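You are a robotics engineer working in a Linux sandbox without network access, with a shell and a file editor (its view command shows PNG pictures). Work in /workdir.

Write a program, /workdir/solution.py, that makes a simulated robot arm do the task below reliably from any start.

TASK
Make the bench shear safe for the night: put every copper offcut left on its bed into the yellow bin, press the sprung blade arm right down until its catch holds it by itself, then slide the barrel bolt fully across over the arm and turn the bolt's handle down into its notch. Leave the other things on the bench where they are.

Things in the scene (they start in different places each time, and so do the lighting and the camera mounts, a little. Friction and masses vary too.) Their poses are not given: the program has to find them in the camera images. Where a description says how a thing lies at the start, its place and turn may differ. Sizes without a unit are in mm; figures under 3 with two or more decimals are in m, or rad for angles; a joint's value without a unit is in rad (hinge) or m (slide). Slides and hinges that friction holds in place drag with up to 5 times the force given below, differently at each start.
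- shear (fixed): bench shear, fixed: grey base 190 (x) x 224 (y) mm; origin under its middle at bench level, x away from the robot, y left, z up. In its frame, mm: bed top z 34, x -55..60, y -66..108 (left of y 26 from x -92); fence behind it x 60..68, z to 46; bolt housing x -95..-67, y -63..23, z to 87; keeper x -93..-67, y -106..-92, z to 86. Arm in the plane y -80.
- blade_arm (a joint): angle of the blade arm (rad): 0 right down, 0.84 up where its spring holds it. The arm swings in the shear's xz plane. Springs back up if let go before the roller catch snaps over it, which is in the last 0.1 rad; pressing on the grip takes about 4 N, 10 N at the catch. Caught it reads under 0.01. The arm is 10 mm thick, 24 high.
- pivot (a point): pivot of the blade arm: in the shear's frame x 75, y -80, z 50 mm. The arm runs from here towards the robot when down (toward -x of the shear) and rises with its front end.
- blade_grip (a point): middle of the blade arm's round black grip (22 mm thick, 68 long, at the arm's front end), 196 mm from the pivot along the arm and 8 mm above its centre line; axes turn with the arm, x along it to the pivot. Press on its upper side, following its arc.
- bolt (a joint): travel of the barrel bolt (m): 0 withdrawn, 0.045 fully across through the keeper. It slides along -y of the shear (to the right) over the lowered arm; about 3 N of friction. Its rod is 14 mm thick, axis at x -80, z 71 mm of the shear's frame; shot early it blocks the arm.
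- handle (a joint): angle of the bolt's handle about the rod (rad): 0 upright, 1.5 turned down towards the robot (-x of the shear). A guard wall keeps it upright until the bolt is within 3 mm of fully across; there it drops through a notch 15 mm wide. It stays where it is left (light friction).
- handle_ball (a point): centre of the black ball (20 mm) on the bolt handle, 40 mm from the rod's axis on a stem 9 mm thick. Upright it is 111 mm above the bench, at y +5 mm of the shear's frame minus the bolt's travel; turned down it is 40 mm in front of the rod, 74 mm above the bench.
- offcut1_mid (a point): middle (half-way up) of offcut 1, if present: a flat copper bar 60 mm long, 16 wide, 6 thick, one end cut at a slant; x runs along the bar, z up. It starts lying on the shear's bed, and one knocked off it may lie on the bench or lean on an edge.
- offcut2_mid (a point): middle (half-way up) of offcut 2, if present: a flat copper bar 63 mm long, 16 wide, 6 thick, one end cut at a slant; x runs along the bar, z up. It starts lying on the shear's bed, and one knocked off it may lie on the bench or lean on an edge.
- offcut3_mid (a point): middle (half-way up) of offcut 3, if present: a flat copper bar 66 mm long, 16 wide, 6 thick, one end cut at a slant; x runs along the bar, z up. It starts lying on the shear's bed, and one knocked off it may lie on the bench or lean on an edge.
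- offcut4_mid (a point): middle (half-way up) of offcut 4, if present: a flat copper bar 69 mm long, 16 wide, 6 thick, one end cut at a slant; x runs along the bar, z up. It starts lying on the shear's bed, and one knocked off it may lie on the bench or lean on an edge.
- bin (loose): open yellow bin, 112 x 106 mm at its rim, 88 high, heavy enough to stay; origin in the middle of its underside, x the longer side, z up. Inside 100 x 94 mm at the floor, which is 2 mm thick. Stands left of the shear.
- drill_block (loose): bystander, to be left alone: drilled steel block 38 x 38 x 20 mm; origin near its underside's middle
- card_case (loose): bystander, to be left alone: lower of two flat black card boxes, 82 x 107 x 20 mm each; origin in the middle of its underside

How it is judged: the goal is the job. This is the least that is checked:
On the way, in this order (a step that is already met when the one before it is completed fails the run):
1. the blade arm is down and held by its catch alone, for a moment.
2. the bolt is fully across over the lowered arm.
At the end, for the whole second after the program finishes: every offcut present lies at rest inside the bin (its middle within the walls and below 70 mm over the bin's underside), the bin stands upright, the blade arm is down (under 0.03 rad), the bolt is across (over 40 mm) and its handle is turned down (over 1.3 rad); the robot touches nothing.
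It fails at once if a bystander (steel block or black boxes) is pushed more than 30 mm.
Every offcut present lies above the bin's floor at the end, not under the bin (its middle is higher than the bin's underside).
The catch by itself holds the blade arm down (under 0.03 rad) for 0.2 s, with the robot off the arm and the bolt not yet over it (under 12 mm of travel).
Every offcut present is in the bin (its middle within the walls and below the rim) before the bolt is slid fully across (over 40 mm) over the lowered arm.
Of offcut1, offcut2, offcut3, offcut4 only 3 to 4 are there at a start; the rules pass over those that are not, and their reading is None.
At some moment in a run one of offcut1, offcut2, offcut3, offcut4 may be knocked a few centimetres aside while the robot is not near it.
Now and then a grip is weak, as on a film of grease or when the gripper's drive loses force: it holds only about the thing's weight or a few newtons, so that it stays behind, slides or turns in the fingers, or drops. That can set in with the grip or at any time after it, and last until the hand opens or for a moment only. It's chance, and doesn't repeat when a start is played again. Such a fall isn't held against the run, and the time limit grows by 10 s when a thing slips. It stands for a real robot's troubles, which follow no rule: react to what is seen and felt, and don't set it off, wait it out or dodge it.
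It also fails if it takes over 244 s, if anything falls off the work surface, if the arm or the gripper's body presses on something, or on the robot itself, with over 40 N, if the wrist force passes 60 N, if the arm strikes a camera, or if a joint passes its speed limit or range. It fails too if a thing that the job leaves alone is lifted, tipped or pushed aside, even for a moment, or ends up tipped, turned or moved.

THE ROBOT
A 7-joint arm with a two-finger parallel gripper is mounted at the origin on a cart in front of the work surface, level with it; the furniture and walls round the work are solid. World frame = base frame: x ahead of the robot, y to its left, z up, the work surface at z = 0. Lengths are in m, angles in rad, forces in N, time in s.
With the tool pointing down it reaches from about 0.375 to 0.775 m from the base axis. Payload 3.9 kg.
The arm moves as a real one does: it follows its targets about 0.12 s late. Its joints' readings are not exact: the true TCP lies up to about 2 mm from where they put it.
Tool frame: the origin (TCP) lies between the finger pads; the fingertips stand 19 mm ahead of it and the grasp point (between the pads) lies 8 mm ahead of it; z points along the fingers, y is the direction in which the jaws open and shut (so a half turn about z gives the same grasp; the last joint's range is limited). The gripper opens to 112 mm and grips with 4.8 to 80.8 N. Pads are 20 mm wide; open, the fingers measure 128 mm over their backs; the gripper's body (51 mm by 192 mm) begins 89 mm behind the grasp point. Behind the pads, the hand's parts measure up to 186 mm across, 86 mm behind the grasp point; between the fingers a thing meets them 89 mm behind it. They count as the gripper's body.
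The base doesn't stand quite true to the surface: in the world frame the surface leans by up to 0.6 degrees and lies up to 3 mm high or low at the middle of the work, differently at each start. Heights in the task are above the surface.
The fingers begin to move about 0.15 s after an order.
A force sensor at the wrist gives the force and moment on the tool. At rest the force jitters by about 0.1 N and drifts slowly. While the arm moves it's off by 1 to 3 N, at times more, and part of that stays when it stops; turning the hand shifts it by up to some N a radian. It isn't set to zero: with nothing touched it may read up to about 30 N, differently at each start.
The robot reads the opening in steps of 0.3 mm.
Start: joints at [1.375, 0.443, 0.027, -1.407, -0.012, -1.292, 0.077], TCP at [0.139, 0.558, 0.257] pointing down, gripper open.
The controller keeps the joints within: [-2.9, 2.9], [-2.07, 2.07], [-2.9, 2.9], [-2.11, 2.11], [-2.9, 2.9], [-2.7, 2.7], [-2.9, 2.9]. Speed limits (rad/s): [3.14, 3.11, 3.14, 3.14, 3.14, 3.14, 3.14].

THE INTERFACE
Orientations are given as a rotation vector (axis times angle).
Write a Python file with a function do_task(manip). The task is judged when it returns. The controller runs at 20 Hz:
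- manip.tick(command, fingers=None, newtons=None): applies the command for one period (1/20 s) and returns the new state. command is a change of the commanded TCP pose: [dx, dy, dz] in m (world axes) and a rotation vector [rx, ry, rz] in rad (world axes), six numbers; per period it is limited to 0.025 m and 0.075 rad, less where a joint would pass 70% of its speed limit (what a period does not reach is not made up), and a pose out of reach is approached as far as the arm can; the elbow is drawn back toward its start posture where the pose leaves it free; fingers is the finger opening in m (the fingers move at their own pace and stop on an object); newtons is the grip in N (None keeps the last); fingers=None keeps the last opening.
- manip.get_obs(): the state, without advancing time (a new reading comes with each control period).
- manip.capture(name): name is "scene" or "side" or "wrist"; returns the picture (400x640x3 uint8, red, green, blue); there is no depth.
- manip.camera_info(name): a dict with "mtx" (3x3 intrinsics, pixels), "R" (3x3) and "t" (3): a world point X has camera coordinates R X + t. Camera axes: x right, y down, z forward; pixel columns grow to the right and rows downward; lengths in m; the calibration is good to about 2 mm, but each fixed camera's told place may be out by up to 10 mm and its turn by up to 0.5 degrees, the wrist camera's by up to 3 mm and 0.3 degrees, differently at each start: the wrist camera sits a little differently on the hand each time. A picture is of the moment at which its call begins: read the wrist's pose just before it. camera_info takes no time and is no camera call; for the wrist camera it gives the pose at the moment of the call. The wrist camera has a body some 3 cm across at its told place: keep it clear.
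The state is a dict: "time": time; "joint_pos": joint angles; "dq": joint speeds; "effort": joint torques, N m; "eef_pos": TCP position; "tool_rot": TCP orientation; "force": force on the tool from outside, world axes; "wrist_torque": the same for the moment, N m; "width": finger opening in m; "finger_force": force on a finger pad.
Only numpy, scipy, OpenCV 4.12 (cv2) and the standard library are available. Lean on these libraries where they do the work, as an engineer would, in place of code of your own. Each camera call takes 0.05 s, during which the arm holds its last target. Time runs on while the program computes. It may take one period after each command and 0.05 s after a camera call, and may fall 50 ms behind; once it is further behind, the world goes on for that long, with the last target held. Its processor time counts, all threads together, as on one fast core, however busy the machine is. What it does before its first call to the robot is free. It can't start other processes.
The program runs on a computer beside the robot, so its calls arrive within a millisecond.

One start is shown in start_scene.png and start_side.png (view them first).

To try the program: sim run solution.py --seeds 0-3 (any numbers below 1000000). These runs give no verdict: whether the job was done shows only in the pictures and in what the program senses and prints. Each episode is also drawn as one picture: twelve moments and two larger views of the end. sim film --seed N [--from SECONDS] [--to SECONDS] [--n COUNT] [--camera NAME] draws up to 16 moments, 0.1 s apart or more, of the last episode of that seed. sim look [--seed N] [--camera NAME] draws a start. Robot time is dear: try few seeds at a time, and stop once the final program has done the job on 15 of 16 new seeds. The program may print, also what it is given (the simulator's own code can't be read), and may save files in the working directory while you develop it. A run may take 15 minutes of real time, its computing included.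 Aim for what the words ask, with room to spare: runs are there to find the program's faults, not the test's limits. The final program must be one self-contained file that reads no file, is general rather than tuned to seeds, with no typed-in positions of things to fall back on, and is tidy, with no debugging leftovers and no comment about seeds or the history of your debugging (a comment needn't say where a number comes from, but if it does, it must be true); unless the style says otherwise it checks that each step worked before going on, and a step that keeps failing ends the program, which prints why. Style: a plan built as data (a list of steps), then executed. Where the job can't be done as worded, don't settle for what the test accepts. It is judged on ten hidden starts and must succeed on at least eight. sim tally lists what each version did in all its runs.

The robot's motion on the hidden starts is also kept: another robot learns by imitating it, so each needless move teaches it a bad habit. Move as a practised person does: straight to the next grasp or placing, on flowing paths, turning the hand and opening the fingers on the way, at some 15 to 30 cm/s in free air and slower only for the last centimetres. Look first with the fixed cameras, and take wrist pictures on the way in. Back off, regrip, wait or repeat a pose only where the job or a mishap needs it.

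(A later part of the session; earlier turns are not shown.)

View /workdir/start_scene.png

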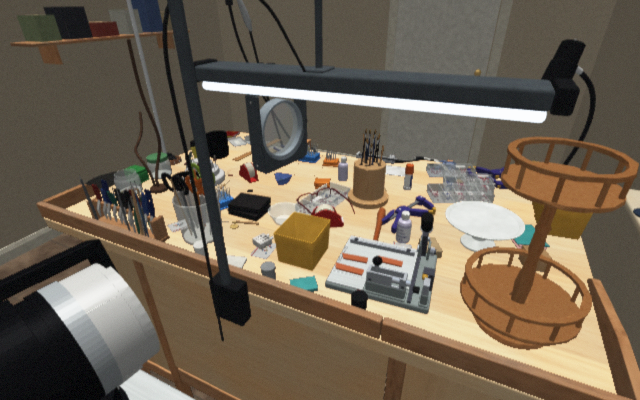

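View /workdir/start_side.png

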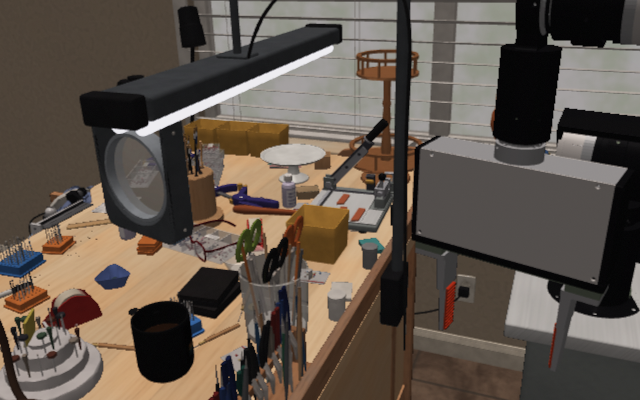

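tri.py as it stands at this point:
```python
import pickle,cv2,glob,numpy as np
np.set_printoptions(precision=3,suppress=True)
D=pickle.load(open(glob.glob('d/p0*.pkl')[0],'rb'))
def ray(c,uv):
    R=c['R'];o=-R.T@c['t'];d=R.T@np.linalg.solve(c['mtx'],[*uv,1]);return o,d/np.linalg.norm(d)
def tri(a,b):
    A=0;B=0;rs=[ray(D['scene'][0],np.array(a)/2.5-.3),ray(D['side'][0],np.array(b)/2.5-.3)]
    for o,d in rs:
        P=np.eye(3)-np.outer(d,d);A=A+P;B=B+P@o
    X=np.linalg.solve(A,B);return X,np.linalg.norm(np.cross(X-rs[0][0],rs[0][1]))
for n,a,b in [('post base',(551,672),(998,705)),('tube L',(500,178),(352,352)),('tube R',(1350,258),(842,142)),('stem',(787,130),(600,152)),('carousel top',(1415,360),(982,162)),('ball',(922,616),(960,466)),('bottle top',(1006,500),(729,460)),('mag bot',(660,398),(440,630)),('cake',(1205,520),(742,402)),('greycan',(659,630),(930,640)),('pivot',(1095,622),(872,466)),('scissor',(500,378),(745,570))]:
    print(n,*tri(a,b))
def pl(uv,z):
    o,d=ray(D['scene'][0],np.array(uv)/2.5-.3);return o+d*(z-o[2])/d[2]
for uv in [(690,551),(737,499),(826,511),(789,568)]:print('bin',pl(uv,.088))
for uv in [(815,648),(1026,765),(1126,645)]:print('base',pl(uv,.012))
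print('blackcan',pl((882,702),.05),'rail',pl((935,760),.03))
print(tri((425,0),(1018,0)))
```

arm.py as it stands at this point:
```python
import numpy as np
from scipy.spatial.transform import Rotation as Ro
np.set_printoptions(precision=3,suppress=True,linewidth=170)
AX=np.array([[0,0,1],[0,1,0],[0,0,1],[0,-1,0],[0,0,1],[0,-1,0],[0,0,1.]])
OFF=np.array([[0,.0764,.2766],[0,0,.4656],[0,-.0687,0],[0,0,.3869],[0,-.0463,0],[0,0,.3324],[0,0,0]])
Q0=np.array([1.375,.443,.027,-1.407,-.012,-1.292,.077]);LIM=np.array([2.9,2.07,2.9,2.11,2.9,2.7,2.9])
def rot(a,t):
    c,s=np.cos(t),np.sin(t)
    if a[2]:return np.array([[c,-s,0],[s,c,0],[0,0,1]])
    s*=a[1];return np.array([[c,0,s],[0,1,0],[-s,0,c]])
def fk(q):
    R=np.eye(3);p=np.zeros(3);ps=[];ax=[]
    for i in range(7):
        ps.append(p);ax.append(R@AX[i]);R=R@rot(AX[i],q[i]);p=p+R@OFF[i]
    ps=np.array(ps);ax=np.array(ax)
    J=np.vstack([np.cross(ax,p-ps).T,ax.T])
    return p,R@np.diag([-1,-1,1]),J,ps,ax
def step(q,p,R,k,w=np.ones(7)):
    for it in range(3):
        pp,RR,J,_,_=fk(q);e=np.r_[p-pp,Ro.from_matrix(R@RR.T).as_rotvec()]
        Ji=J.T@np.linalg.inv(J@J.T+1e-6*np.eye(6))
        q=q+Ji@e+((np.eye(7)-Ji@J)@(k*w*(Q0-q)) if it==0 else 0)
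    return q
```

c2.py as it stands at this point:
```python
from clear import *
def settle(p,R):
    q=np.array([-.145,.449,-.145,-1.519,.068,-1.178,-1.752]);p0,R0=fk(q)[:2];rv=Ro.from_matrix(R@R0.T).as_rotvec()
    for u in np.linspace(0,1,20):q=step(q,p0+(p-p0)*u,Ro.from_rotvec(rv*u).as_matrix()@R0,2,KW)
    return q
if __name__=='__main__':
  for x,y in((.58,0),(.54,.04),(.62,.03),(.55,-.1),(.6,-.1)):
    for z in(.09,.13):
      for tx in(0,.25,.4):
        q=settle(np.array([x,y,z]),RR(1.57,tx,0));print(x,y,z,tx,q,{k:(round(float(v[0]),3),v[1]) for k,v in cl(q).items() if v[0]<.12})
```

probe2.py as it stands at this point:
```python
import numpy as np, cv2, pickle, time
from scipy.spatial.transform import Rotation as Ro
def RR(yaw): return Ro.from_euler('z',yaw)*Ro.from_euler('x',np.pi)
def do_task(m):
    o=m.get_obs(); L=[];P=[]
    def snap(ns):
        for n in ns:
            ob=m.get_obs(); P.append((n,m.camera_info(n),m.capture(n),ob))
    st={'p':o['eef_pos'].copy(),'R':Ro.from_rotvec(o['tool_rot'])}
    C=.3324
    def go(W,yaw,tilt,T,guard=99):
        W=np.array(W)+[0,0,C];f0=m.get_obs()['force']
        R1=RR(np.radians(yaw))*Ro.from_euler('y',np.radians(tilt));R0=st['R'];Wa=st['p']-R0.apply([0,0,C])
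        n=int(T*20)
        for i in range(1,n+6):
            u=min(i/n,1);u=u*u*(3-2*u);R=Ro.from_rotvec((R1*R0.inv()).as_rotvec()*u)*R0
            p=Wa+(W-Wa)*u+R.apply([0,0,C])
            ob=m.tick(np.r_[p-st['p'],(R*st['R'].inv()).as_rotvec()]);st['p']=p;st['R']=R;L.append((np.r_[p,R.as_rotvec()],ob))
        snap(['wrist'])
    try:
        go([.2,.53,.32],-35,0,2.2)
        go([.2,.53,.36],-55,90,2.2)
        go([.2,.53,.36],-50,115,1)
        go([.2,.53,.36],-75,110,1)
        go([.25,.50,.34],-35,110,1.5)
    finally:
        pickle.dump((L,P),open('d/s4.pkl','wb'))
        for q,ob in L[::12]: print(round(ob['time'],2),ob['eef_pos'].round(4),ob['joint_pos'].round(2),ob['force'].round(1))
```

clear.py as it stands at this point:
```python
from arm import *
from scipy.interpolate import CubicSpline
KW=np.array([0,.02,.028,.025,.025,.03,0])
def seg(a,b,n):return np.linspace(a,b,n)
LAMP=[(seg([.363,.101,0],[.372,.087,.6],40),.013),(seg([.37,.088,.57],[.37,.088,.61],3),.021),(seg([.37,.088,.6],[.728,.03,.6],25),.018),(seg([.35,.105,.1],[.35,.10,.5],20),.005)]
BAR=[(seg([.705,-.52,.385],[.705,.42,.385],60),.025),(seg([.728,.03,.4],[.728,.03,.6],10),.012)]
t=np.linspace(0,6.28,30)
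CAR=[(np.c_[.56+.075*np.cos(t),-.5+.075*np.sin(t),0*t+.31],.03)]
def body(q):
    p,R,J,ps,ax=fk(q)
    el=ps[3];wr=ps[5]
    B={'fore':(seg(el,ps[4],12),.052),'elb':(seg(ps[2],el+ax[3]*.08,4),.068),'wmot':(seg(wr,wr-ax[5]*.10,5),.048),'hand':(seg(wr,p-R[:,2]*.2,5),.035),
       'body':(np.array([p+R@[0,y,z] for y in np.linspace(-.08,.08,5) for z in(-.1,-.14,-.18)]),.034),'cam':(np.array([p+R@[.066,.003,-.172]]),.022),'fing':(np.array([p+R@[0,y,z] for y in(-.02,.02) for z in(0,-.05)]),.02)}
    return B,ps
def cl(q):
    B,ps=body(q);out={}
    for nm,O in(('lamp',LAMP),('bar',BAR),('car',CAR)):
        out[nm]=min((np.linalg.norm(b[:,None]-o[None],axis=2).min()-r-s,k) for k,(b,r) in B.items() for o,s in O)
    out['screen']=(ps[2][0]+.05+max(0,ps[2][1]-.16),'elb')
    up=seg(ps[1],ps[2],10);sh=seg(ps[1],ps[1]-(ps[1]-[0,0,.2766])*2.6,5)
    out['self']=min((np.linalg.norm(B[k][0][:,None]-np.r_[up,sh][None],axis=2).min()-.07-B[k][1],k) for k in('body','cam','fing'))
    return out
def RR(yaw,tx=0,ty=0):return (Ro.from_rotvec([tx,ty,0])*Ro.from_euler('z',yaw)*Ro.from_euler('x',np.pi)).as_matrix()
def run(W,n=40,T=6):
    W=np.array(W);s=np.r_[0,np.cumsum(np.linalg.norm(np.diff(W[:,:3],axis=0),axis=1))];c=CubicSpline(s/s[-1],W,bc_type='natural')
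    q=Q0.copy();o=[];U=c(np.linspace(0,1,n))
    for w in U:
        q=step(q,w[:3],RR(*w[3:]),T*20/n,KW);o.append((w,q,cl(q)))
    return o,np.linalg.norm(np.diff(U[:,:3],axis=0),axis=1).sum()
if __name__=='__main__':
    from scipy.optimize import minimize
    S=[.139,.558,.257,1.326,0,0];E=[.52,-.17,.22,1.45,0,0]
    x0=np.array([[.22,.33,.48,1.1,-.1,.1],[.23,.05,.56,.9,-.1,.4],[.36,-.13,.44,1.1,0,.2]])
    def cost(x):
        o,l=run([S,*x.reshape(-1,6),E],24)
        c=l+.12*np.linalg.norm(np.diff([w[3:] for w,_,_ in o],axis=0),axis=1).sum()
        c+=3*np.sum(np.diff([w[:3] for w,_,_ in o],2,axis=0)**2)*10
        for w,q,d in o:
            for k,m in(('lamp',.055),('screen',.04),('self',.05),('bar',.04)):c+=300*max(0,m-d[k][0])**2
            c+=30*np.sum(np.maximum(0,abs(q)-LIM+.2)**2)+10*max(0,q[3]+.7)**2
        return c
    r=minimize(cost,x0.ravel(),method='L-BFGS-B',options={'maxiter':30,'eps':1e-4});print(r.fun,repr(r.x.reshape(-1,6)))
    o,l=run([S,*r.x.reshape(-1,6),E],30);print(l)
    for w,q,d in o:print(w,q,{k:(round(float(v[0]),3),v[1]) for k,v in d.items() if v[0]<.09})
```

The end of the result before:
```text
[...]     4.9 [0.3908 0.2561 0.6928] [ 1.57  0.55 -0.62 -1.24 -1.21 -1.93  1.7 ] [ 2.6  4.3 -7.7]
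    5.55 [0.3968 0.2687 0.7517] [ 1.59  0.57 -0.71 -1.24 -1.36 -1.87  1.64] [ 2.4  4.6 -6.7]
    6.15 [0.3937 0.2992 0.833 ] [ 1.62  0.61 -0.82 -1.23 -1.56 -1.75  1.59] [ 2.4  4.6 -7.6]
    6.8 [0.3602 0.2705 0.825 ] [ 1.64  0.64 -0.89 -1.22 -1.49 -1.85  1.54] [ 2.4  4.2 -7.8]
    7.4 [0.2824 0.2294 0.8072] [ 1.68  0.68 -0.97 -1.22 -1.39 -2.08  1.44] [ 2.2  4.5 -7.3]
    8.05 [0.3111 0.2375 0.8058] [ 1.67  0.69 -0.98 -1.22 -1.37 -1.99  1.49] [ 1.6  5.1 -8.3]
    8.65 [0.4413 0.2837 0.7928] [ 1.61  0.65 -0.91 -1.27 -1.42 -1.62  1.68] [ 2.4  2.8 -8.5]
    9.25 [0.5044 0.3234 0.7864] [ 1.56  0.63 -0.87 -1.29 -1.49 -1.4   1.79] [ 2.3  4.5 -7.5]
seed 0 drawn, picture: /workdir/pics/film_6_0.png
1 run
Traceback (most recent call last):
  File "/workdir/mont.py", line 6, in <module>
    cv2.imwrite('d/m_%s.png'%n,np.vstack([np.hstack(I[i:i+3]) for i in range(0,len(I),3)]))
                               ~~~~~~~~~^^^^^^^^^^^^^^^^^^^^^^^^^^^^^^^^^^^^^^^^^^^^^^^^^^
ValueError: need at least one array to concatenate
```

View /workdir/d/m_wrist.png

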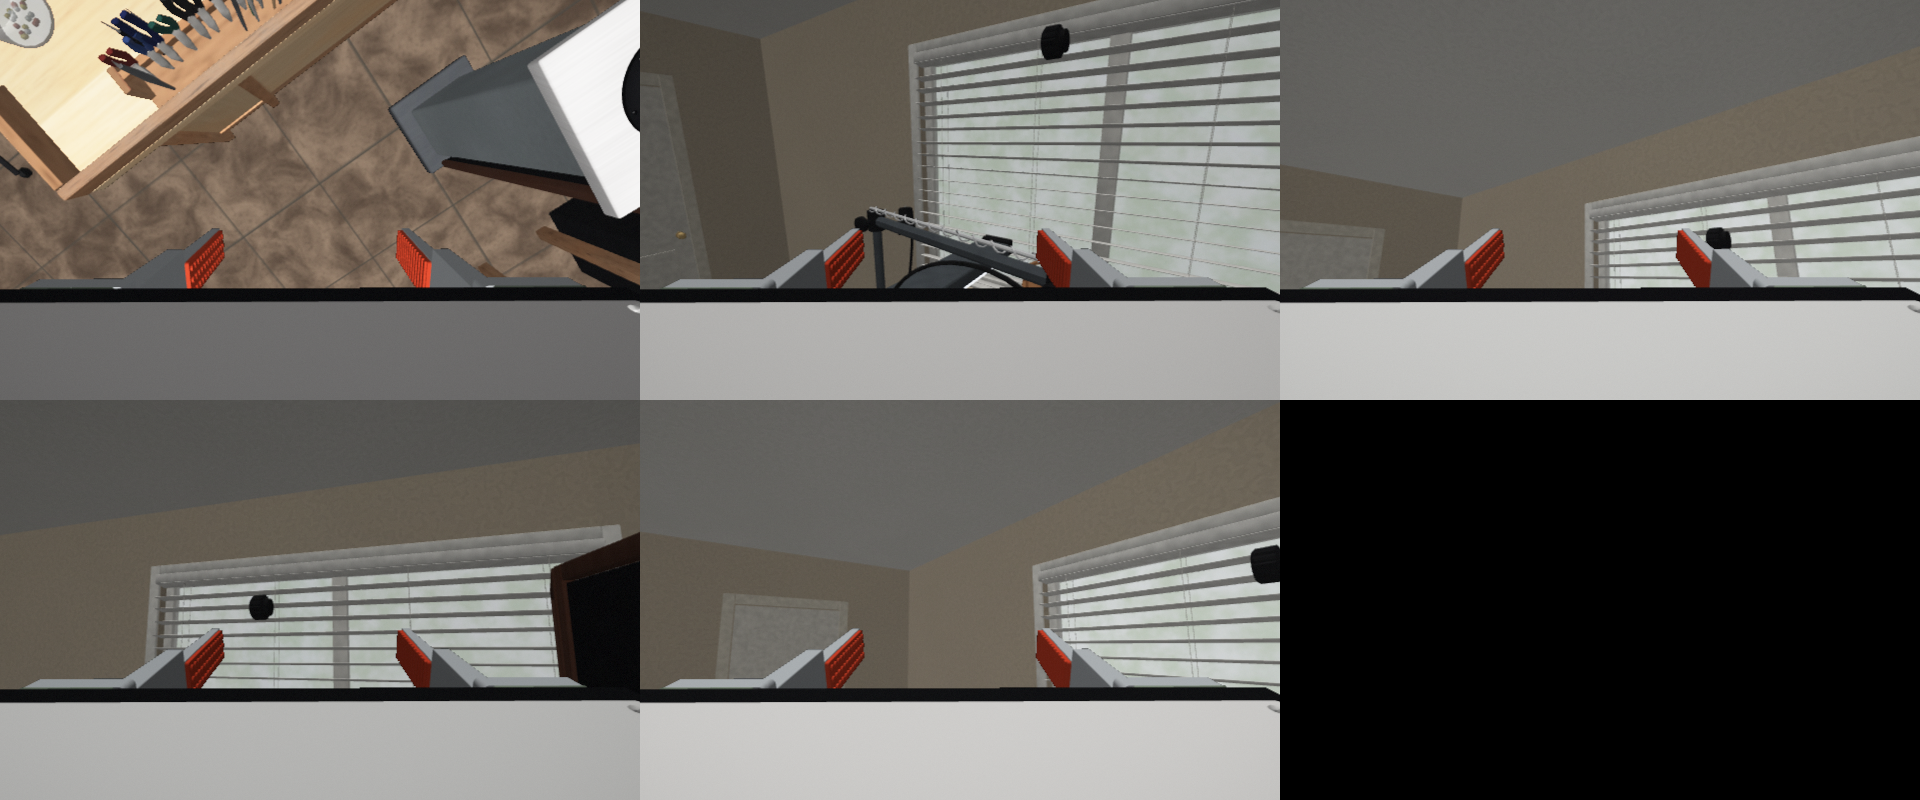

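```bash
cd /workdir; cat > t3.py <<'E'
from tri import *
print('----')
W=pickle.load(open('d/s4.pkl','rb'))[1]
rs=[ray(W[i][1],uv) for i,uv in((1,(415,41)),(2,(437,238)),(3,(261,207)),(4,(630,164)))]
A=0;B=0
for o,d in rs:
    P=np.eye(3)-np.outer(d,d);A=A+P;B=B+P@o
X=np.linalg.solve(A,B);print(X,[np.linalg.norm(np.cross(X-o,d)) for o,d in rs],26/306*(W[3][1]['R']@X+W[3][1]['t'])[2])
o,d=ray(W[3][1],(552,168));print(o+d*(-.115-o[0])/d[0])
E
python3 t3.py | sed -n '/----/,$p'
```

```text
----
[0.413 0.02  0.864] [np.float64(0.0005105505155223377), np.float64(0.0019109884830610993), np.float64(0.0028662129580732253), np.float64(0.000630220644223569)] 0.03592437491162947
[-0.115 -0.399  0.984]
```

```bash
cd /workdir; python3 - <<'E'
s=open('probe2.py').read()
a=s.index("        go([.2,.53,.32]");b=s.index("    finally")
s=s[:a]+"""        go([.36,.56,.18],110,25,2.2)
        go([.49,.56,.07],125,45,2.2)
        go([.52,.53,.05],125,45,1.2)
"""+s[b:]
s=s.replace("snap(['wrist'])","snap(['wrist','scene','side'])").replace('s4.pkl','s5.pkl')
open('probe2.py','w').write(s)
E
sim run probe2.py --seeds 0;python3 -c "
import pickle,cv2,numpy as np
P=pickle.load(open('d/s5.pkl','rb'))[1]
g=lambda im:(255*(im/255.)**.55).astype('u1')
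cv2.imwrite('d/b.png',g(np.vstack([np.hstack([p[2] for p in P if p[0]==n]) for n in('side','scene','wrist')])[...,::-1]))
"
```

View /workdir/d/b.png

```text
seed 0: ran (8.1 s)
  peaks (forces smoothed over 0.04 s; joint_speed as a share of its limit): {'wrist_N': 0.55, 'joint_speed': 0.21}
  printed:
    0.05 [0.1392 0.5575 0.2568] [ 1.37  0.44  0.03 -1.41 -0.01 -1.29  0.08] [ 2.5  4.9 -8.2]
    0.65 [0.1708 0.5789 0.2487] [ 1.31  0.46  0.04 -1.4  -0.   -1.21 -0.07] [ 2.   5.5 -8. ]
    1.25 [0.2399 0.6323 0.2281] [ 1.13  0.53  0.12 -1.35  0.06 -1.07 -0.43] [ 2.1  5.  -8.1]
    1.85 [0.2965 0.6777 0.2159] [ 0.95  0.61  0.23 -1.26  0.15 -0.99 -0.79] [ 2.6  4.9 -8.3]
    2.45 [0.312  0.6923 0.2122] [ 0.9   0.65  0.27 -1.22  0.18 -0.99 -0.9 ] [ 2.1  4.9 -8.1]
    3.2 [0.3182 0.7021 0.2041] [ 0.87  0.68  0.3  -1.21  0.22 -0.98 -0.98] [ 1.8  4.5 -7.9]
    3.8 [0.3351 0.7278 0.186 ] [ 0.76  0.77  0.4  -1.15  0.3  -0.97 -1.17] [ 2.3  4.5 -7.6]
    4.4 [0.3504 0.7474 0.172 ] [ 0.68  0.87  0.49 -1.06  0.37 -1.01 -1.35] [ 1.8  4.9 -7.8]
    5.0 [0.3551 0.7532 0.1684] [ 0.65  0.91  0.52 -1.02  0.39 -1.04 -1.41] [ 2.1  4.7 -7.8]
    5.75 [0.3643 0.7458 0.1638] [ 0.64  0.91  0.51 -1.02  0.4  -1.04 -1.43] [ 2.2  4.6 -7.4]
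    6.35 [0.384  0.7243 0.149 ] [ 0.6   0.92  0.5  -1.04  0.42 -1.05 -1.48] [ 2.1  4.7 -7.6]
seed 0 drawn, picture: /workdir/pics/film_7_0.png
1 run
```

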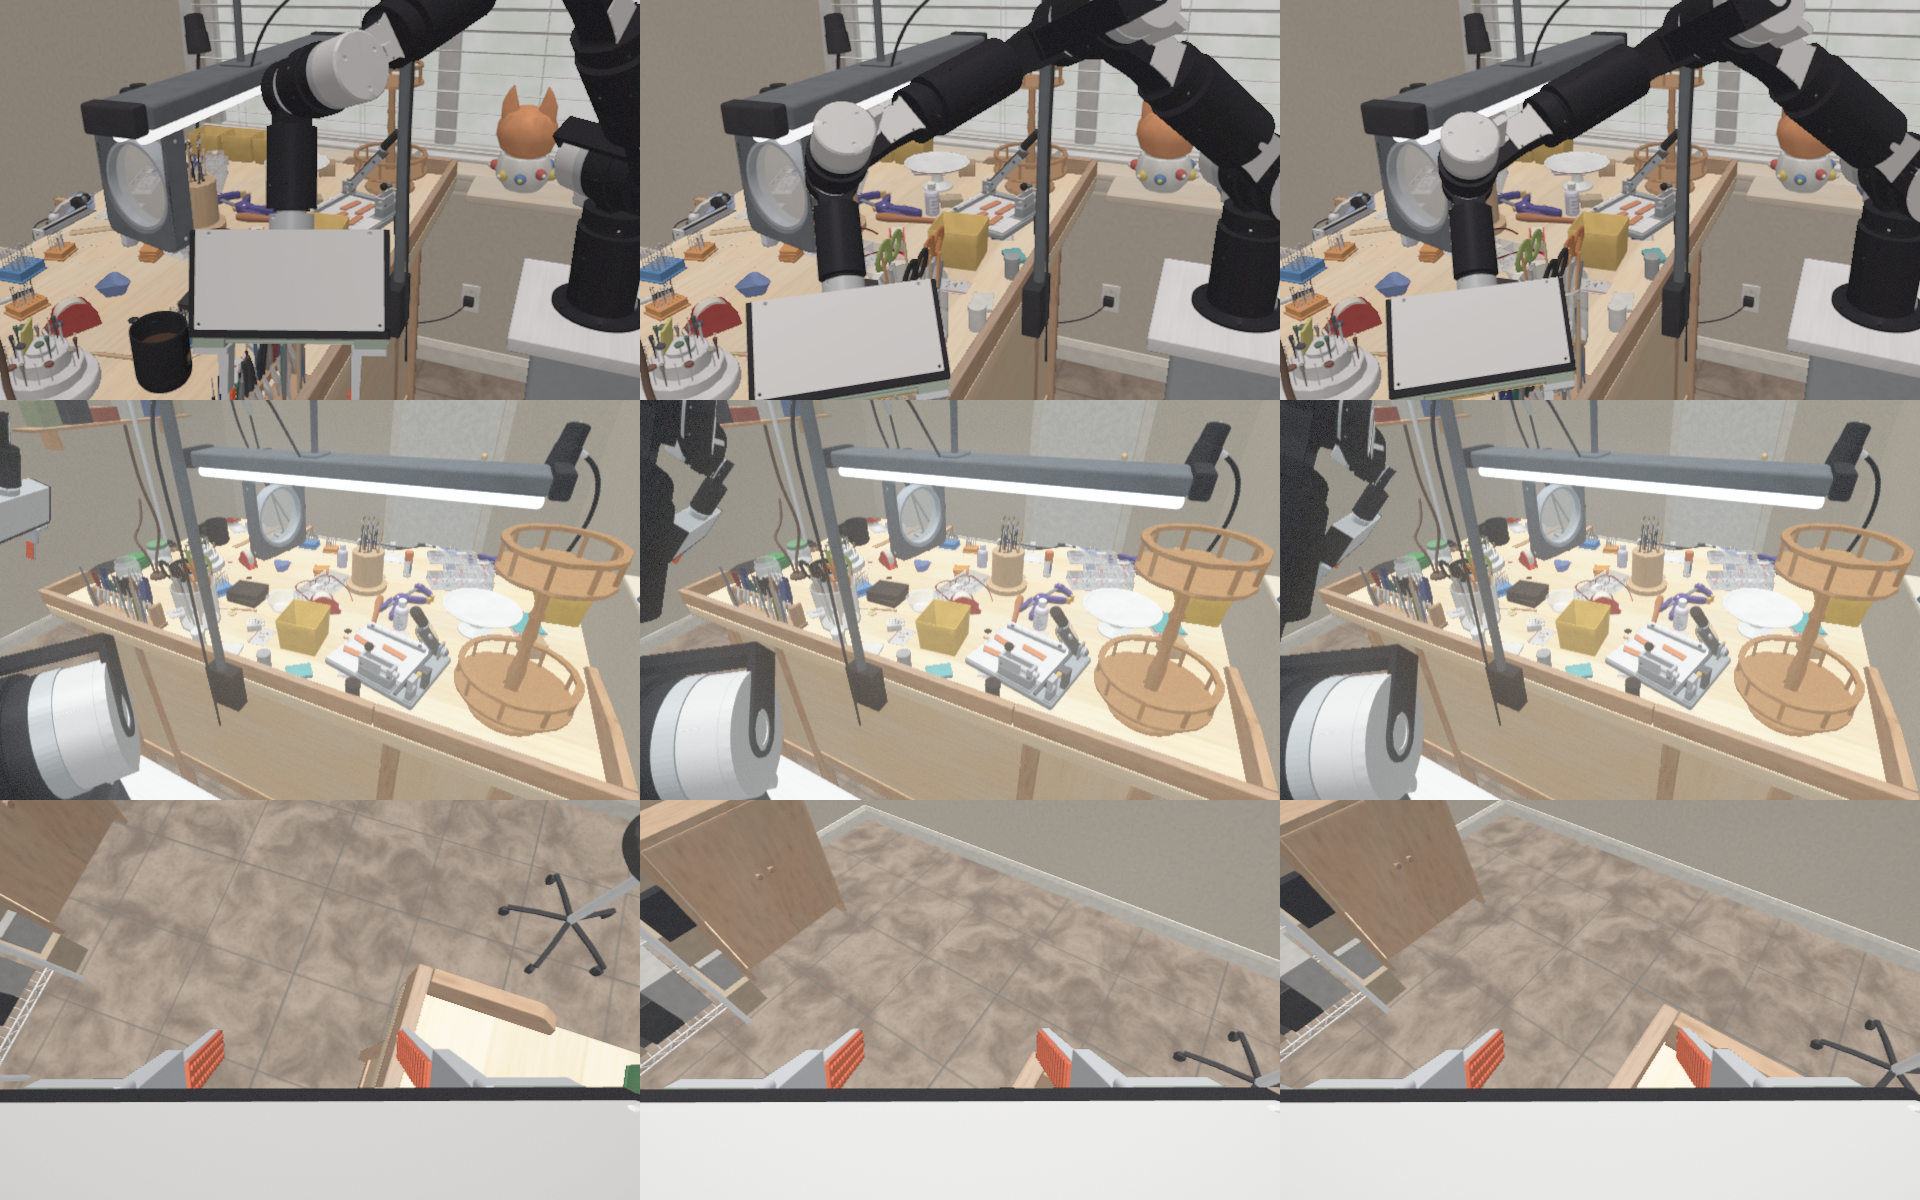

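```bash
cd /workdir; cat > ov.py <<'E'
from arm import *
import pickle,cv2
P=pickle.load(open('d/s5.pkl','rb'))[1]
out=[]
for n,c,im,o in [p for p in P if p[0]=='side'][::2]:
    im=cv2.resize((255*(im/255.)**.45).astype('u1')[...,::-1],None,fx=3,fy=3,interpolation=cv2.INTER_CUBIC)
    def pr(X):
        u=(np.atleast_2d(X)@c['R'].T+c['t'])@c['mtx'].T;return ((u[:,:2]/u[:,2:]+.5)*3).astype(np.int32)
    p,R,J,ps,ax=fk(o['joint_pos'])
    def circ(C,a,r,col):
        u=np.cross(a,[0,0,1.]);u/=np.linalg.norm(u);v=np.cross(a,u);t=np.linspace(0,6.3,40)[:,None]
        cv2.polylines(im,[pr(C+r*(u*np.cos(t)+v*np.sin(t)))],0,col,1)
    cv2.polylines(im,[pr(np.r_[ps,[p]])],0,(0,255,0),1)
    for s in(0,.06,.117):circ(ps[2]-ax[3]*s,ax[3],.045,(0,0,255))
    for s in(0,.086):circ(ps[4]-ax[5]*s,ax[5],.033,(0,0,255))
    for s in(.15,.25):circ(ps[3]+ax[4]*s,ax[4],.036,(255,0,0))
    for s in(.25,.35):circ(ps[1]+ax[2]*s,ax[2],.052,(255,0,0))
    out.append(im[:750,400:])
cv2.imwrite('d/a.png',np.vstack(out))
E
python3 ov.py
```

View /workdir/d/a.png

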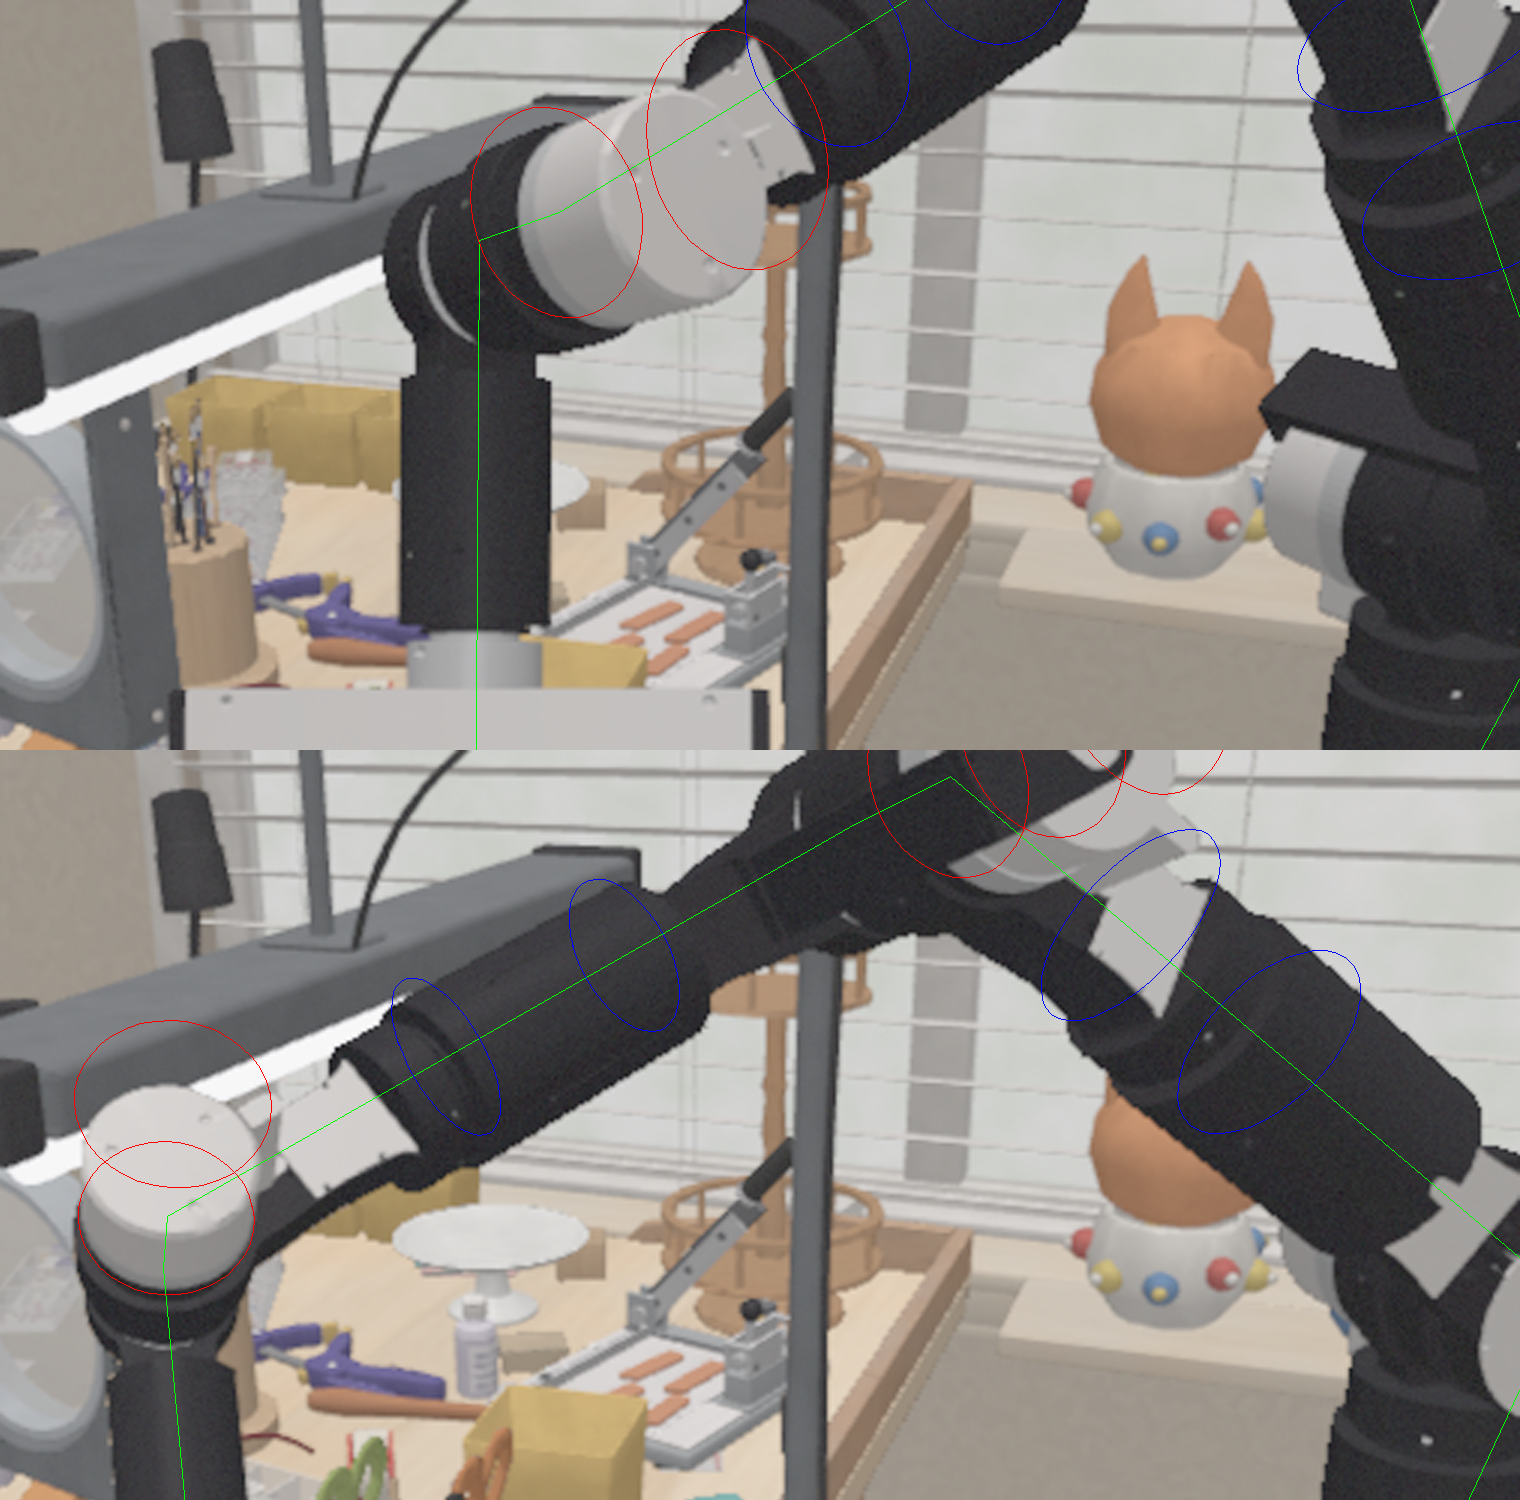

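```bash
cd /workdir; python3 - <<'E'
s=open('clear.py').read()
s=s.replace("B={'fore':(seg(el,ps[4],12),.052),'elb':(seg(ps[2],el+ax[3]*.08,4),.068),'wmot':(seg(wr,wr-ax[5]*.10,5),.048),'hand':(seg(wr,p-R[:,2]*.2,5),.035),",
"L=ps[2]-ax[3]*.085;B={'fore':(seg(el,ps[4],16),.040),'elb':(seg(L,el,12),.048),'brk':(seg(L,el,12)+ax[4]*.045,.028),'up':(seg(ps[1],ps[2],12),.055),'wmot':(seg(wr,wr-ax[5]*.09,5),.036),'hand':(seg(wr,p-R[:,2]*.2,5),.03),")
s=s.replace("BAR=[","LAMP.append((np.array([[.413,.02,.864]]),.022))\nSCR=[(np.array([[-.135,y,z] for y in np.linspace(-.2,.11,14) for z in np.linspace(.4,1,24)]),.018)]\nBAR=[")
s=s.replace("('car',CAR))","('car',CAR),('screen',SCR))").replace("    out['screen']=(ps[2][0]+.05+max(0,ps[2][1]-.16),'elb')\n","")
open('clear.py','w').write(s)
E
cat > c3.py <<'E'
from c2 import *
import pickle
for f in('s0','s2','s3'):
    L=pickle.load(open('d/%s.pkl'%f,'rb'))[0]
    C=[cl(o['joint_pos']) for _,o in L[::-1][::3]];print(f,min(c['screen'] for c in C),min(c['lamp'] for c in C))
for tx in(0,.15,.3,.45):
  print('tilt',tx)
  for x in(.5,.53,.56,.59,.62):
    print(x,' '.join('%4d %-4s'%(1000*c[0],c[1]) for c in [cl(settle(np.array([x,y,.052]),RR(1.57,tx,0)))['lamp'] for y in(-.06,-.1,-.14,-.18,-.22,-.26)]))
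for ty in(0,-.2,-.4):
 for tx in(.3,.5,.7):
  print('bin',tx,ty,' '.join('%4d %-4s %3d'%(1000*c['lamp'][0],c['lamp'][1],1000*c['bar'][0]) for c in [cl(settle(np.array([x,y,.11]),RR(1.57,tx,ty))) for x,y in((.54,0),(.58,0),(.62,0),(.54,.05),(.58,.05),(.62,.05))]))
E
python3 c3.py
```

```text
s0 (np.float64(-0.011591638513698762), 'elb') (np.float64(0.2974584142442898), 'elb')
s2 (np.float64(-0.0037014192671446546), 'elb') (np.float64(-0.014768218839409994), 'body')
s3 (np.float64(-0.001586601321581272), 'up') (np.float64(-0.009294861268341365), 'wmot')
tilt 0
0.5   30 fore   30 brk    12 brk    -6 brk    -8 brk     0 elb 
0.53   24 brk    11 brk    -5 brk   -23 brk   -15 brk    -9 elb 
0.56    4 brk    -7 brk   -22 brk   -36 brk   -27 elb   -16 elb 
0.59  -13 brk   -23 brk   -36 brk   -38 elb   -38 elb   -18 elb 
0.62  -31 brk   -42 brk   -40 brk   -53 elb   -39 elb   -15 elb 
tilt 0.15
0.5   27 brk     9 brk     0 brk     6 brk    15 elb    29 elb 
0.53    8 brk    -8 brk   -14 brk    -1 elb     7 elb    24 elb 
0.56  -10 brk   -26 brk   -22 brk   -12 elb     1 elb    23 elb 
0.59  -27 brk   -40 brk   -30 elb   -21 elb     0 elb    24 elb 
0.62  -40 brk   -41 elb   -41 elb   -22 elb     1 elb    27 elb 
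tilt 0.3
0.5    6 brk     6 brk    19 elb    28 elb    44 elb    66 elb 
0.53   -9 brk    -2 brk     9 elb    22 elb    41 elb    64 elb 
0.56  -23 brk    -7 elb     0 elb    18 elb    40 elb    65 elb 
0.59  -28 brk   -19 elb    -4 elb    17 elb    42 elb    67 elb 
0.62  -38 elb   -26 elb    -4 elb    19 elb    44 elb    69 elb 
tilt 0.45
0.5   16 brk    27 elb    40 elb    59 elb    82 elb   107 elb 
0.53   10 elb    20 elb    36 elb    57 elb    81 elb   107 elb 
0.56    0 elb    14 elb    34 elb    57 elb    82 elb   108 elb 
0.59   -6 elb    12 elb    34 elb    59 elb    84 elb   109 elb 
0.62   -9 elb    13 elb    37 elb    61 elb    86 elb   112 elb 
bin 0.3 0   38 brk   74   10 brk   53  -19 brk   29   36 fore  74   22 brk   53   -7 brk   30
bin 0.5 0   11 brk   75   -7 brk   44  -16 brk   13   23 brk   80   -3 brk   49  -30 brk   16
bin 0.7 0   27 elb   56   18 elb   23   12 elb   -6    9 brk   59    3 brk   26   -6 elb   -3
bin 0.3 -0.2   74 fore  93   54 brk   63   26 brk   41   37 fore  93   37 fore  63   38 brk   41
bin 0.5 -0.2   47 brk  101   27 brk   73    8 brk   53   61 brk  101   37 brk   73   11 brk   53
bin 0.7 -0.2   48 brk  105   42 brk   71   32 elb   38   36 brk  107   23 brk   73   14 brk   40
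bin 0.3 -0.4   89 body 123   85 fore  89   61 brk   58   47 body 123   47 fore  89   45 fore  58
bin 0.5 -0.4   76 brk  128   58 brk   96   41 brk   68   60 body 128   67 brk   96   45 brk   68
bin 0.7 -0.4   71 brk  138   64 brk  108   59 elb   82   60 brk  138   49 brk  108   40 brk   83
```

```bash
cd /workdir; cat > opt.py <<'E'
from clear import *
import sys
from scipy.optimize import minimize
S=[.139,.558,.257,1.326,0,0];E=[.53,-.16,.20,1.5,.3,0]
X={'lo':[[.25,.42,.36,1.1,0,.3],[.19,.14,.5,.9,.2,.7],[.22,-.06,.47,.9,.2,.6],[.38,-.17,.33,1.2,.2,.2]],
'tr':[[.25,.48,.36,1.1,.3,.1],[.22,.26,.52,.9,.7,.5],[.24,.0,.5,.9,.6,.5],[.38,-.14,.33,1.2,.4,.2]],
'hi':[[.23,.39,.45,1.1,0,.1],[.26,.12,.67,.9,0,.1],[.27,-.08,.62,.9,0,.1],[.4,-.17,.38,1.2,.2,.1]]}
x0=np.array(X[sys.argv[1]])
def cost(x):
    o,l=run([S,*x.reshape(-1,6),E],32)
    c=l+.12*np.linalg.norm(np.diff([w[3:] for w,_,_ in o],axis=0),axis=1).sum()
    c+=60*np.sum(np.diff([w[:3] for w,_,_ in o],2,axis=0)**2)+3*np.sum(np.diff([w[3:] for w,_,_ in o],2,axis=0)**2)
    for i,(w,q,d) in enumerate(o):
        for k,m in(('lamp',.045),('screen',min(.025,.005+.003*i)),('self',.04),('bar',.04),('car',.04)):c+=300*max(0,m-d[k][0])**2
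        c+=30*np.sum(np.maximum(0,abs(q)-LIM+.2)**2)+10*max(0,q[3]+.6)**2
    return c
r=minimize(cost,x0.ravel(),method='L-BFGS-B',options={'maxiter':45,'eps':1e-4});print(r.fun,repr(r.x.reshape(-1,6)))
o,l=run([S,*r.x.reshape(-1,6),E],40);print(l)
for w,q,d in o[::2]:print(w,q,{k:(round(float(v[0]),3),v[1]) for k,v in d.items() if v[0]<.06})
E
for k in lo tr hi; do OMP_NUM_THREADS=1 OPENBLAS_NUM_THREADS=1 python3 opt.py $k > d/o_$k.txt & done; wait; cat d/o_*.txt
```

```text
1.5779236799752963 array([[ 0.201,  0.43 ,  0.402,  1.114, -0.065,  0.348],
       [ 0.254,  0.047,  0.635,  0.902,  0.142,  0.17 ],
       [ 0.275, -0.01 ,  0.616,  0.901,  0.186,  0.116],
       [ 0.459, -0.18 ,  0.328,  1.125,  0.206,  0.13 ]])
1.2825642048002266
[0.139 0.558 0.257 1.326 0.    0.   ] [ 1.376  0.443  0.027 -1.408 -0.012 -1.291  0.078] {'screen': (-0.002, 'up')}
[ 0.162  0.52   0.301  1.256 -0.027  0.129] [ 1.249  0.404  0.03  -1.343  0.104 -1.458  0.007] {'screen': (0.006, 'up')}
[ 0.182  0.48   0.346  1.188 -0.05   0.245] [ 1.132  0.381  0.028 -1.268  0.194 -1.637 -0.03 ] {'screen': (0.014, 'up')}
[ 0.199  0.438  0.394  1.125 -0.063  0.335] [ 1.03   0.356  0.024 -1.198  0.257 -1.806 -0.039] {'screen': (0.02, 'up')}
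[ 0.21   0.392  0.443  1.07  -0.064  0.389] [ 0.945  0.314  0.017 -1.14   0.295 -1.954 -0.034] {'screen': (0.024, 'up')}
[ 0.217  0.342  0.494  1.022 -0.052  0.406] [ 0.869  0.256  0.006 -1.091  0.314 -2.081 -0.032] {'screen': (0.025, 'up')}
[ 0.221  0.29   0.541  0.983 -0.03   0.394] [ 0.796  0.192 -0.01  -1.042  0.316 -2.19  -0.05 ] {'screen': (0.025, 'up')}
[0.224 0.234 0.583 0.951 0.002 0.36 ] [ 0.716  0.13  -0.034 -0.992  0.304 -2.279 -0.101] {'screen': (0.025, 'up')}
[0.229 0.177 0.615 0.928 0.04  0.309] [ 0.623  0.076 -0.071 -0.949  0.281 -2.342 -0.203] {'lamp': (0.046, 'body'), 'screen': (0.021, 'elb')}
[0.237 0.119 0.634 0.912 0.084 0.249] [ 0.514  0.035 -0.129 -0.924  0.251 -2.368 -0.363] {'lamp': (0.054, 'body'), 'screen': (0.024, 'elb')}
[0.25  0.061 0.637 0.903 0.131 0.185] [ 0.385  0.013 -0.208 -0.93   0.23  -2.346 -0.578] {'lamp': (0.046, 'body'), 'screen': (0.035, 'up')}
[0.27  0.003 0.622 0.901 0.177 0.127] [ 0.24   0.017 -0.298 -0.973  0.23  -2.277 -0.821] {'screen': (0.047, 'up')}
[ 0.295 -0.049  0.592  0.899  0.205  0.096] [ 0.097  0.06  -0.358 -1.025  0.239 -2.195 -1.034] {'lamp': (0.054, 'wmot')}
[ 0.324 -0.094  0.553  0.9    0.212  0.095] [-0.027  0.124 -0.367 -1.077  0.237 -2.107 -1.19 ] {'lamp': (0.05, 'wmot')}
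[ 0.355 -0.129  0.505  0.913  0.207  0.11 ] [-0.12   0.197 -0.34  -1.129  0.222 -2.01  -1.297] {}
[ 0.387 -0.156  0.452  0.945  0.198  0.131] [-0.186  0.272 -0.294 -1.178  0.204 -1.906 -1.375] {}
[ 0.42  -0.173  0.396  1.005  0.193  0.143] [-0.235  0.345 -0.238 -1.225  0.192 -1.794 -1.45 ] {}
[ 0.453 -0.179  0.339  1.102  0.202  0.135] [-0.276  0.41  -0.175 -1.273  0.194 -1.673 -1.547] {}
[ 0.484 -0.176  0.283  1.241  0.231  0.096] [-0.32   0.46  -0.107 -1.333  0.218 -1.536 -1.689] {'lamp': (0.056, 'brk')}
[ 0.515 -0.166  0.227  1.41   0.275  0.035] [-0.369  0.505 -0.033 -1.401  0.26  -1.383 -1.877] {'lamp': (0.042, 'brk'), 'bar': (0.047, 'body')}
1.59814849998896 array([[ 0.14 ,  0.494,  0.314,  1.13 , -0.   ,  0.358],
       [ 0.103,  0.272,  0.508,  0.844,  0.205,  0.96 ],
       [ 0.193, -0.062,  0.456,  0.896,  0.242,  0.623],
       [ 0.434, -0.124,  0.278,  1.19 ,  0.205,  0.241]])
1.193696125876953
[0.139 0.558 0.257 1.326 0.    0.   ] [ 1.376  0.443  0.027 -1.408 -0.012 -1.291  0.078] {'screen': (-0.002, 'up')}
[ 0.141  0.513  0.296  1.186 -0.003  0.254] [ 1.2    0.395  0.038 -1.375  0.225 -1.463  0.016] {'screen': (0.009, 'up')}
[0.138 0.47  0.339 1.067 0.01  0.479] [ 1.05   0.366  0.037 -1.355  0.413 -1.642  0.002] {'screen': (0.019, 'up')}
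[0.131 0.429 0.384 0.979 0.043 0.661] [ 0.929  0.327  0.03  -1.364  0.56  -1.796  0.011] {'screen': (0.026, 'up')}
[0.121 0.388 0.428 0.917 0.09  0.801] [ 0.829  0.272  0.018 -1.396  0.676 -1.924  0.023] {'screen': (0.029, 'up')}
[0.112 0.343 0.468 0.875 0.141 0.897] [ 0.743  0.205 -0.005 -1.44   0.758 -2.034  0.022] {'screen': (0.03, 'up')}
[0.104 0.294 0.499 0.85  0.189 0.951] [ 0.663  0.133 -0.041 -1.486  0.799 -2.136 -0.004] {'screen': (0.029, 'up')}
[0.102 0.237 0.519 0.838 0.226 0.962] [ 0.583  0.065 -0.091 -1.526  0.782 -2.233 -0.074] {'screen': (0.024, 'elb')}
[0.105 0.174 0.526 0.835 0.25  0.935] [ 0.499  0.016 -0.155 -1.552  0.696 -2.318 -0.208] {'lamp': (0.037, 'body'), 'screen': (0.019, 'elb')}
[0.114 0.109 0.522 0.84  0.263 0.881] [ 0.409 -0.006 -0.225 -1.562  0.546 -2.37  -0.417] {'lamp': (0.048, 'hand'), 'screen': (0.027, 'elb'), 'self': (0.057, 'fing')}
[0.131 0.047 0.509 0.852 0.265 0.808] [ 0.312  0.005 -0.294 -1.558  0.363 -2.366 -0.679] {'lamp': (0.043, 'cam'), 'screen': (0.04, 'up'), 'self': (0.055, 'fing')}
[ 0.154 -0.009  0.489  0.869  0.259  0.725] [ 0.206  0.044 -0.343 -1.545  0.208 -2.305 -0.932] {'screen': (0.052, 'up')}
[ 0.185 -0.053  0.463  0.891  0.246  0.642] [ 0.102  0.098 -0.36  -1.526  0.12  -2.207 -1.122] {}
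[ 0.223 -0.083  0.433  0.916  0.227  0.567] [ 0.02   0.158 -0.344 -1.507  0.09  -2.096 -1.232] {}
[ 0.268 -0.1    0.4    0.948  0.207  0.499] [-0.037  0.218 -0.307 -1.49   0.093 -1.983 -1.29 ] {}
[ 0.317 -0.109  0.365  0.993  0.192  0.431] [-0.08   0.279 -0.26  -1.474  0.108 -1.868 -1.333] {}
[ 0.367 -0.114  0.328  1.059  0.187  0.358] [-0.121  0.34  -0.207 -1.457  0.129 -1.752 -1.392] {}
[ 0.417 -0.121  0.291  1.151  0.197  0.274] [-0.174  0.396 -0.151 -1.443  0.157 -1.63  -1.49 ] {}
[ 0.464 -0.133  0.254  1.274  0.228  0.173] [-0.25   0.448 -0.092 -1.437  0.196 -1.501 -1.65 ] {}
[ 0.508 -0.15   0.218  1.422  0.274  0.059] [-0.346  0.501 -0.026 -1.436  0.251 -1.369 -1.863] {'lamp': (0.042, 'brk'), 'bar': (0.049, 'body')}
1.6045978998386714 array([[ 0.147,  0.5  ,  0.324,  1.17 ,  0.212,  0.386],
       [ 0.115,  0.248,  0.555,  0.811,  0.531,  0.936],
       [ 0.18 , -0.027,  0.477,  0.86 ,  0.624,  0.648],
       [ 0.424, -0.145,  0.298,  1.172,  0.398,  0.237]])
1.2187328647477602
[0.139 0.558 0.257 1.326 0.    0.   ] [ 1.376  0.443  0.027 -1.408 -0.012 -1.291  0.078] {'screen': (-0.002, 'up')}
[0.145 0.518 0.302 1.217 0.151 0.274] [ 1.151  0.319  0.033 -1.474  0.31  -1.324 -0.108] {'screen': (0.009, 'up')}
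[0.147 0.478 0.351 1.116 0.276 0.508] [ 0.958  0.26   0.014 -1.497  0.574 -1.469 -0.23 ] {'screen': (0.019, 'up')}
[0.144 0.438 0.403 1.027 0.366 0.686] [ 0.819  0.222 -0.012 -1.506  0.747 -1.647 -0.252] {'screen': (0.026, 'up')}
[0.136 0.396 0.453 0.95  0.428 0.813] [ 0.715  0.179 -0.036 -1.513  0.857 -1.813 -0.215] {'screen': (0.029, 'up')}
[0.128 0.352 0.497 0.888 0.47  0.894] [ 0.632  0.126 -0.063 -1.519  0.927 -1.959 -0.16 ] {'screen': (0.03, 'up')}
[0.12  0.304 0.532 0.842 0.502 0.933] [ 0.555  0.069 -0.098 -1.524  0.963 -2.09  -0.122] {'lamp': (0.059, 'wmot'), 'screen': (0.029, 'up')}
[0.115 0.251 0.554 0.812 0.529 0.937] [ 0.478  0.018 -0.148 -1.534  0.959 -2.206 -0.137] {'lamp': (0.045, 'hand'), 'screen': (0.023, 'elb')}
[0.115 0.192 0.559 0.8   0.56  0.909] [ 0.391 -0.015 -0.217 -1.55   0.9   -2.307 -0.242] {'lamp': (0.043, 'body'), 'screen': (0.025, 'elb')}
[0.122 0.13  0.549 0.802 0.59  0.857] [ 0.293 -0.016 -0.297 -1.565  0.777 -2.38  -0.45 ] {'lamp': (0.042, 'cam'), 'screen': (0.033, 'up')}
[0.135 0.07  0.529 0.816 0.614 0.79 ] [ 0.176  0.023 -0.37  -1.569  0.608 -2.404 -0.742] {'lamp': (0.054, 'cam'), 'screen': (0.052, 'up'), 'self': (0.046, 'fing')}
[0.156 0.014 0.502 0.838 0.627 0.713] [ 0.038  0.094 -0.408 -1.558  0.45  -2.373 -1.044] {'self': (0.049, 'fing')}
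[ 0.186 -0.034  0.472  0.865  0.622  0.635] [-0.099  0.174 -0.398 -1.528  0.355 -2.302 -1.269] {}
[ 0.224 -0.071  0.441  0.896  0.597  0.56 ] [-0.205  0.249 -0.356 -1.482  0.319 -2.216 -1.397] {}
[ 0.269 -0.099  0.409  0.936  0.558  0.487] [-0.276  0.312 -0.299 -1.433  0.31  -2.121 -1.466] {}
[ 0.318 -0.119  0.376  0.989  0.508  0.413] [-0.32   0.366 -0.235 -1.391  0.308 -2.013 -1.513] {}
[ 0.368 -0.134  0.341  1.062  0.455  0.334] [-0.347  0.411 -0.17  -1.363  0.301 -1.889 -1.564] {}
[ 0.418 -0.144  0.303  1.158  0.404  0.248] [-0.365  0.449 -0.109 -1.358  0.291 -1.746 -1.64 ] {}
[ 0.464 -0.151  0.263  1.282  0.359  0.153] [-0.381  0.48  -0.053 -1.378  0.282 -1.581 -1.754] {'lamp': (0.052, 'brk')}
[ 0.508 -0.157  0.221  1.425  0.319  0.052] [-0.397  0.51  -0.002 -1.416  0.278 -1.398 -1.898] {'lamp': (0.044, 'brk'), 'bar': (0.05, 'body')}
```

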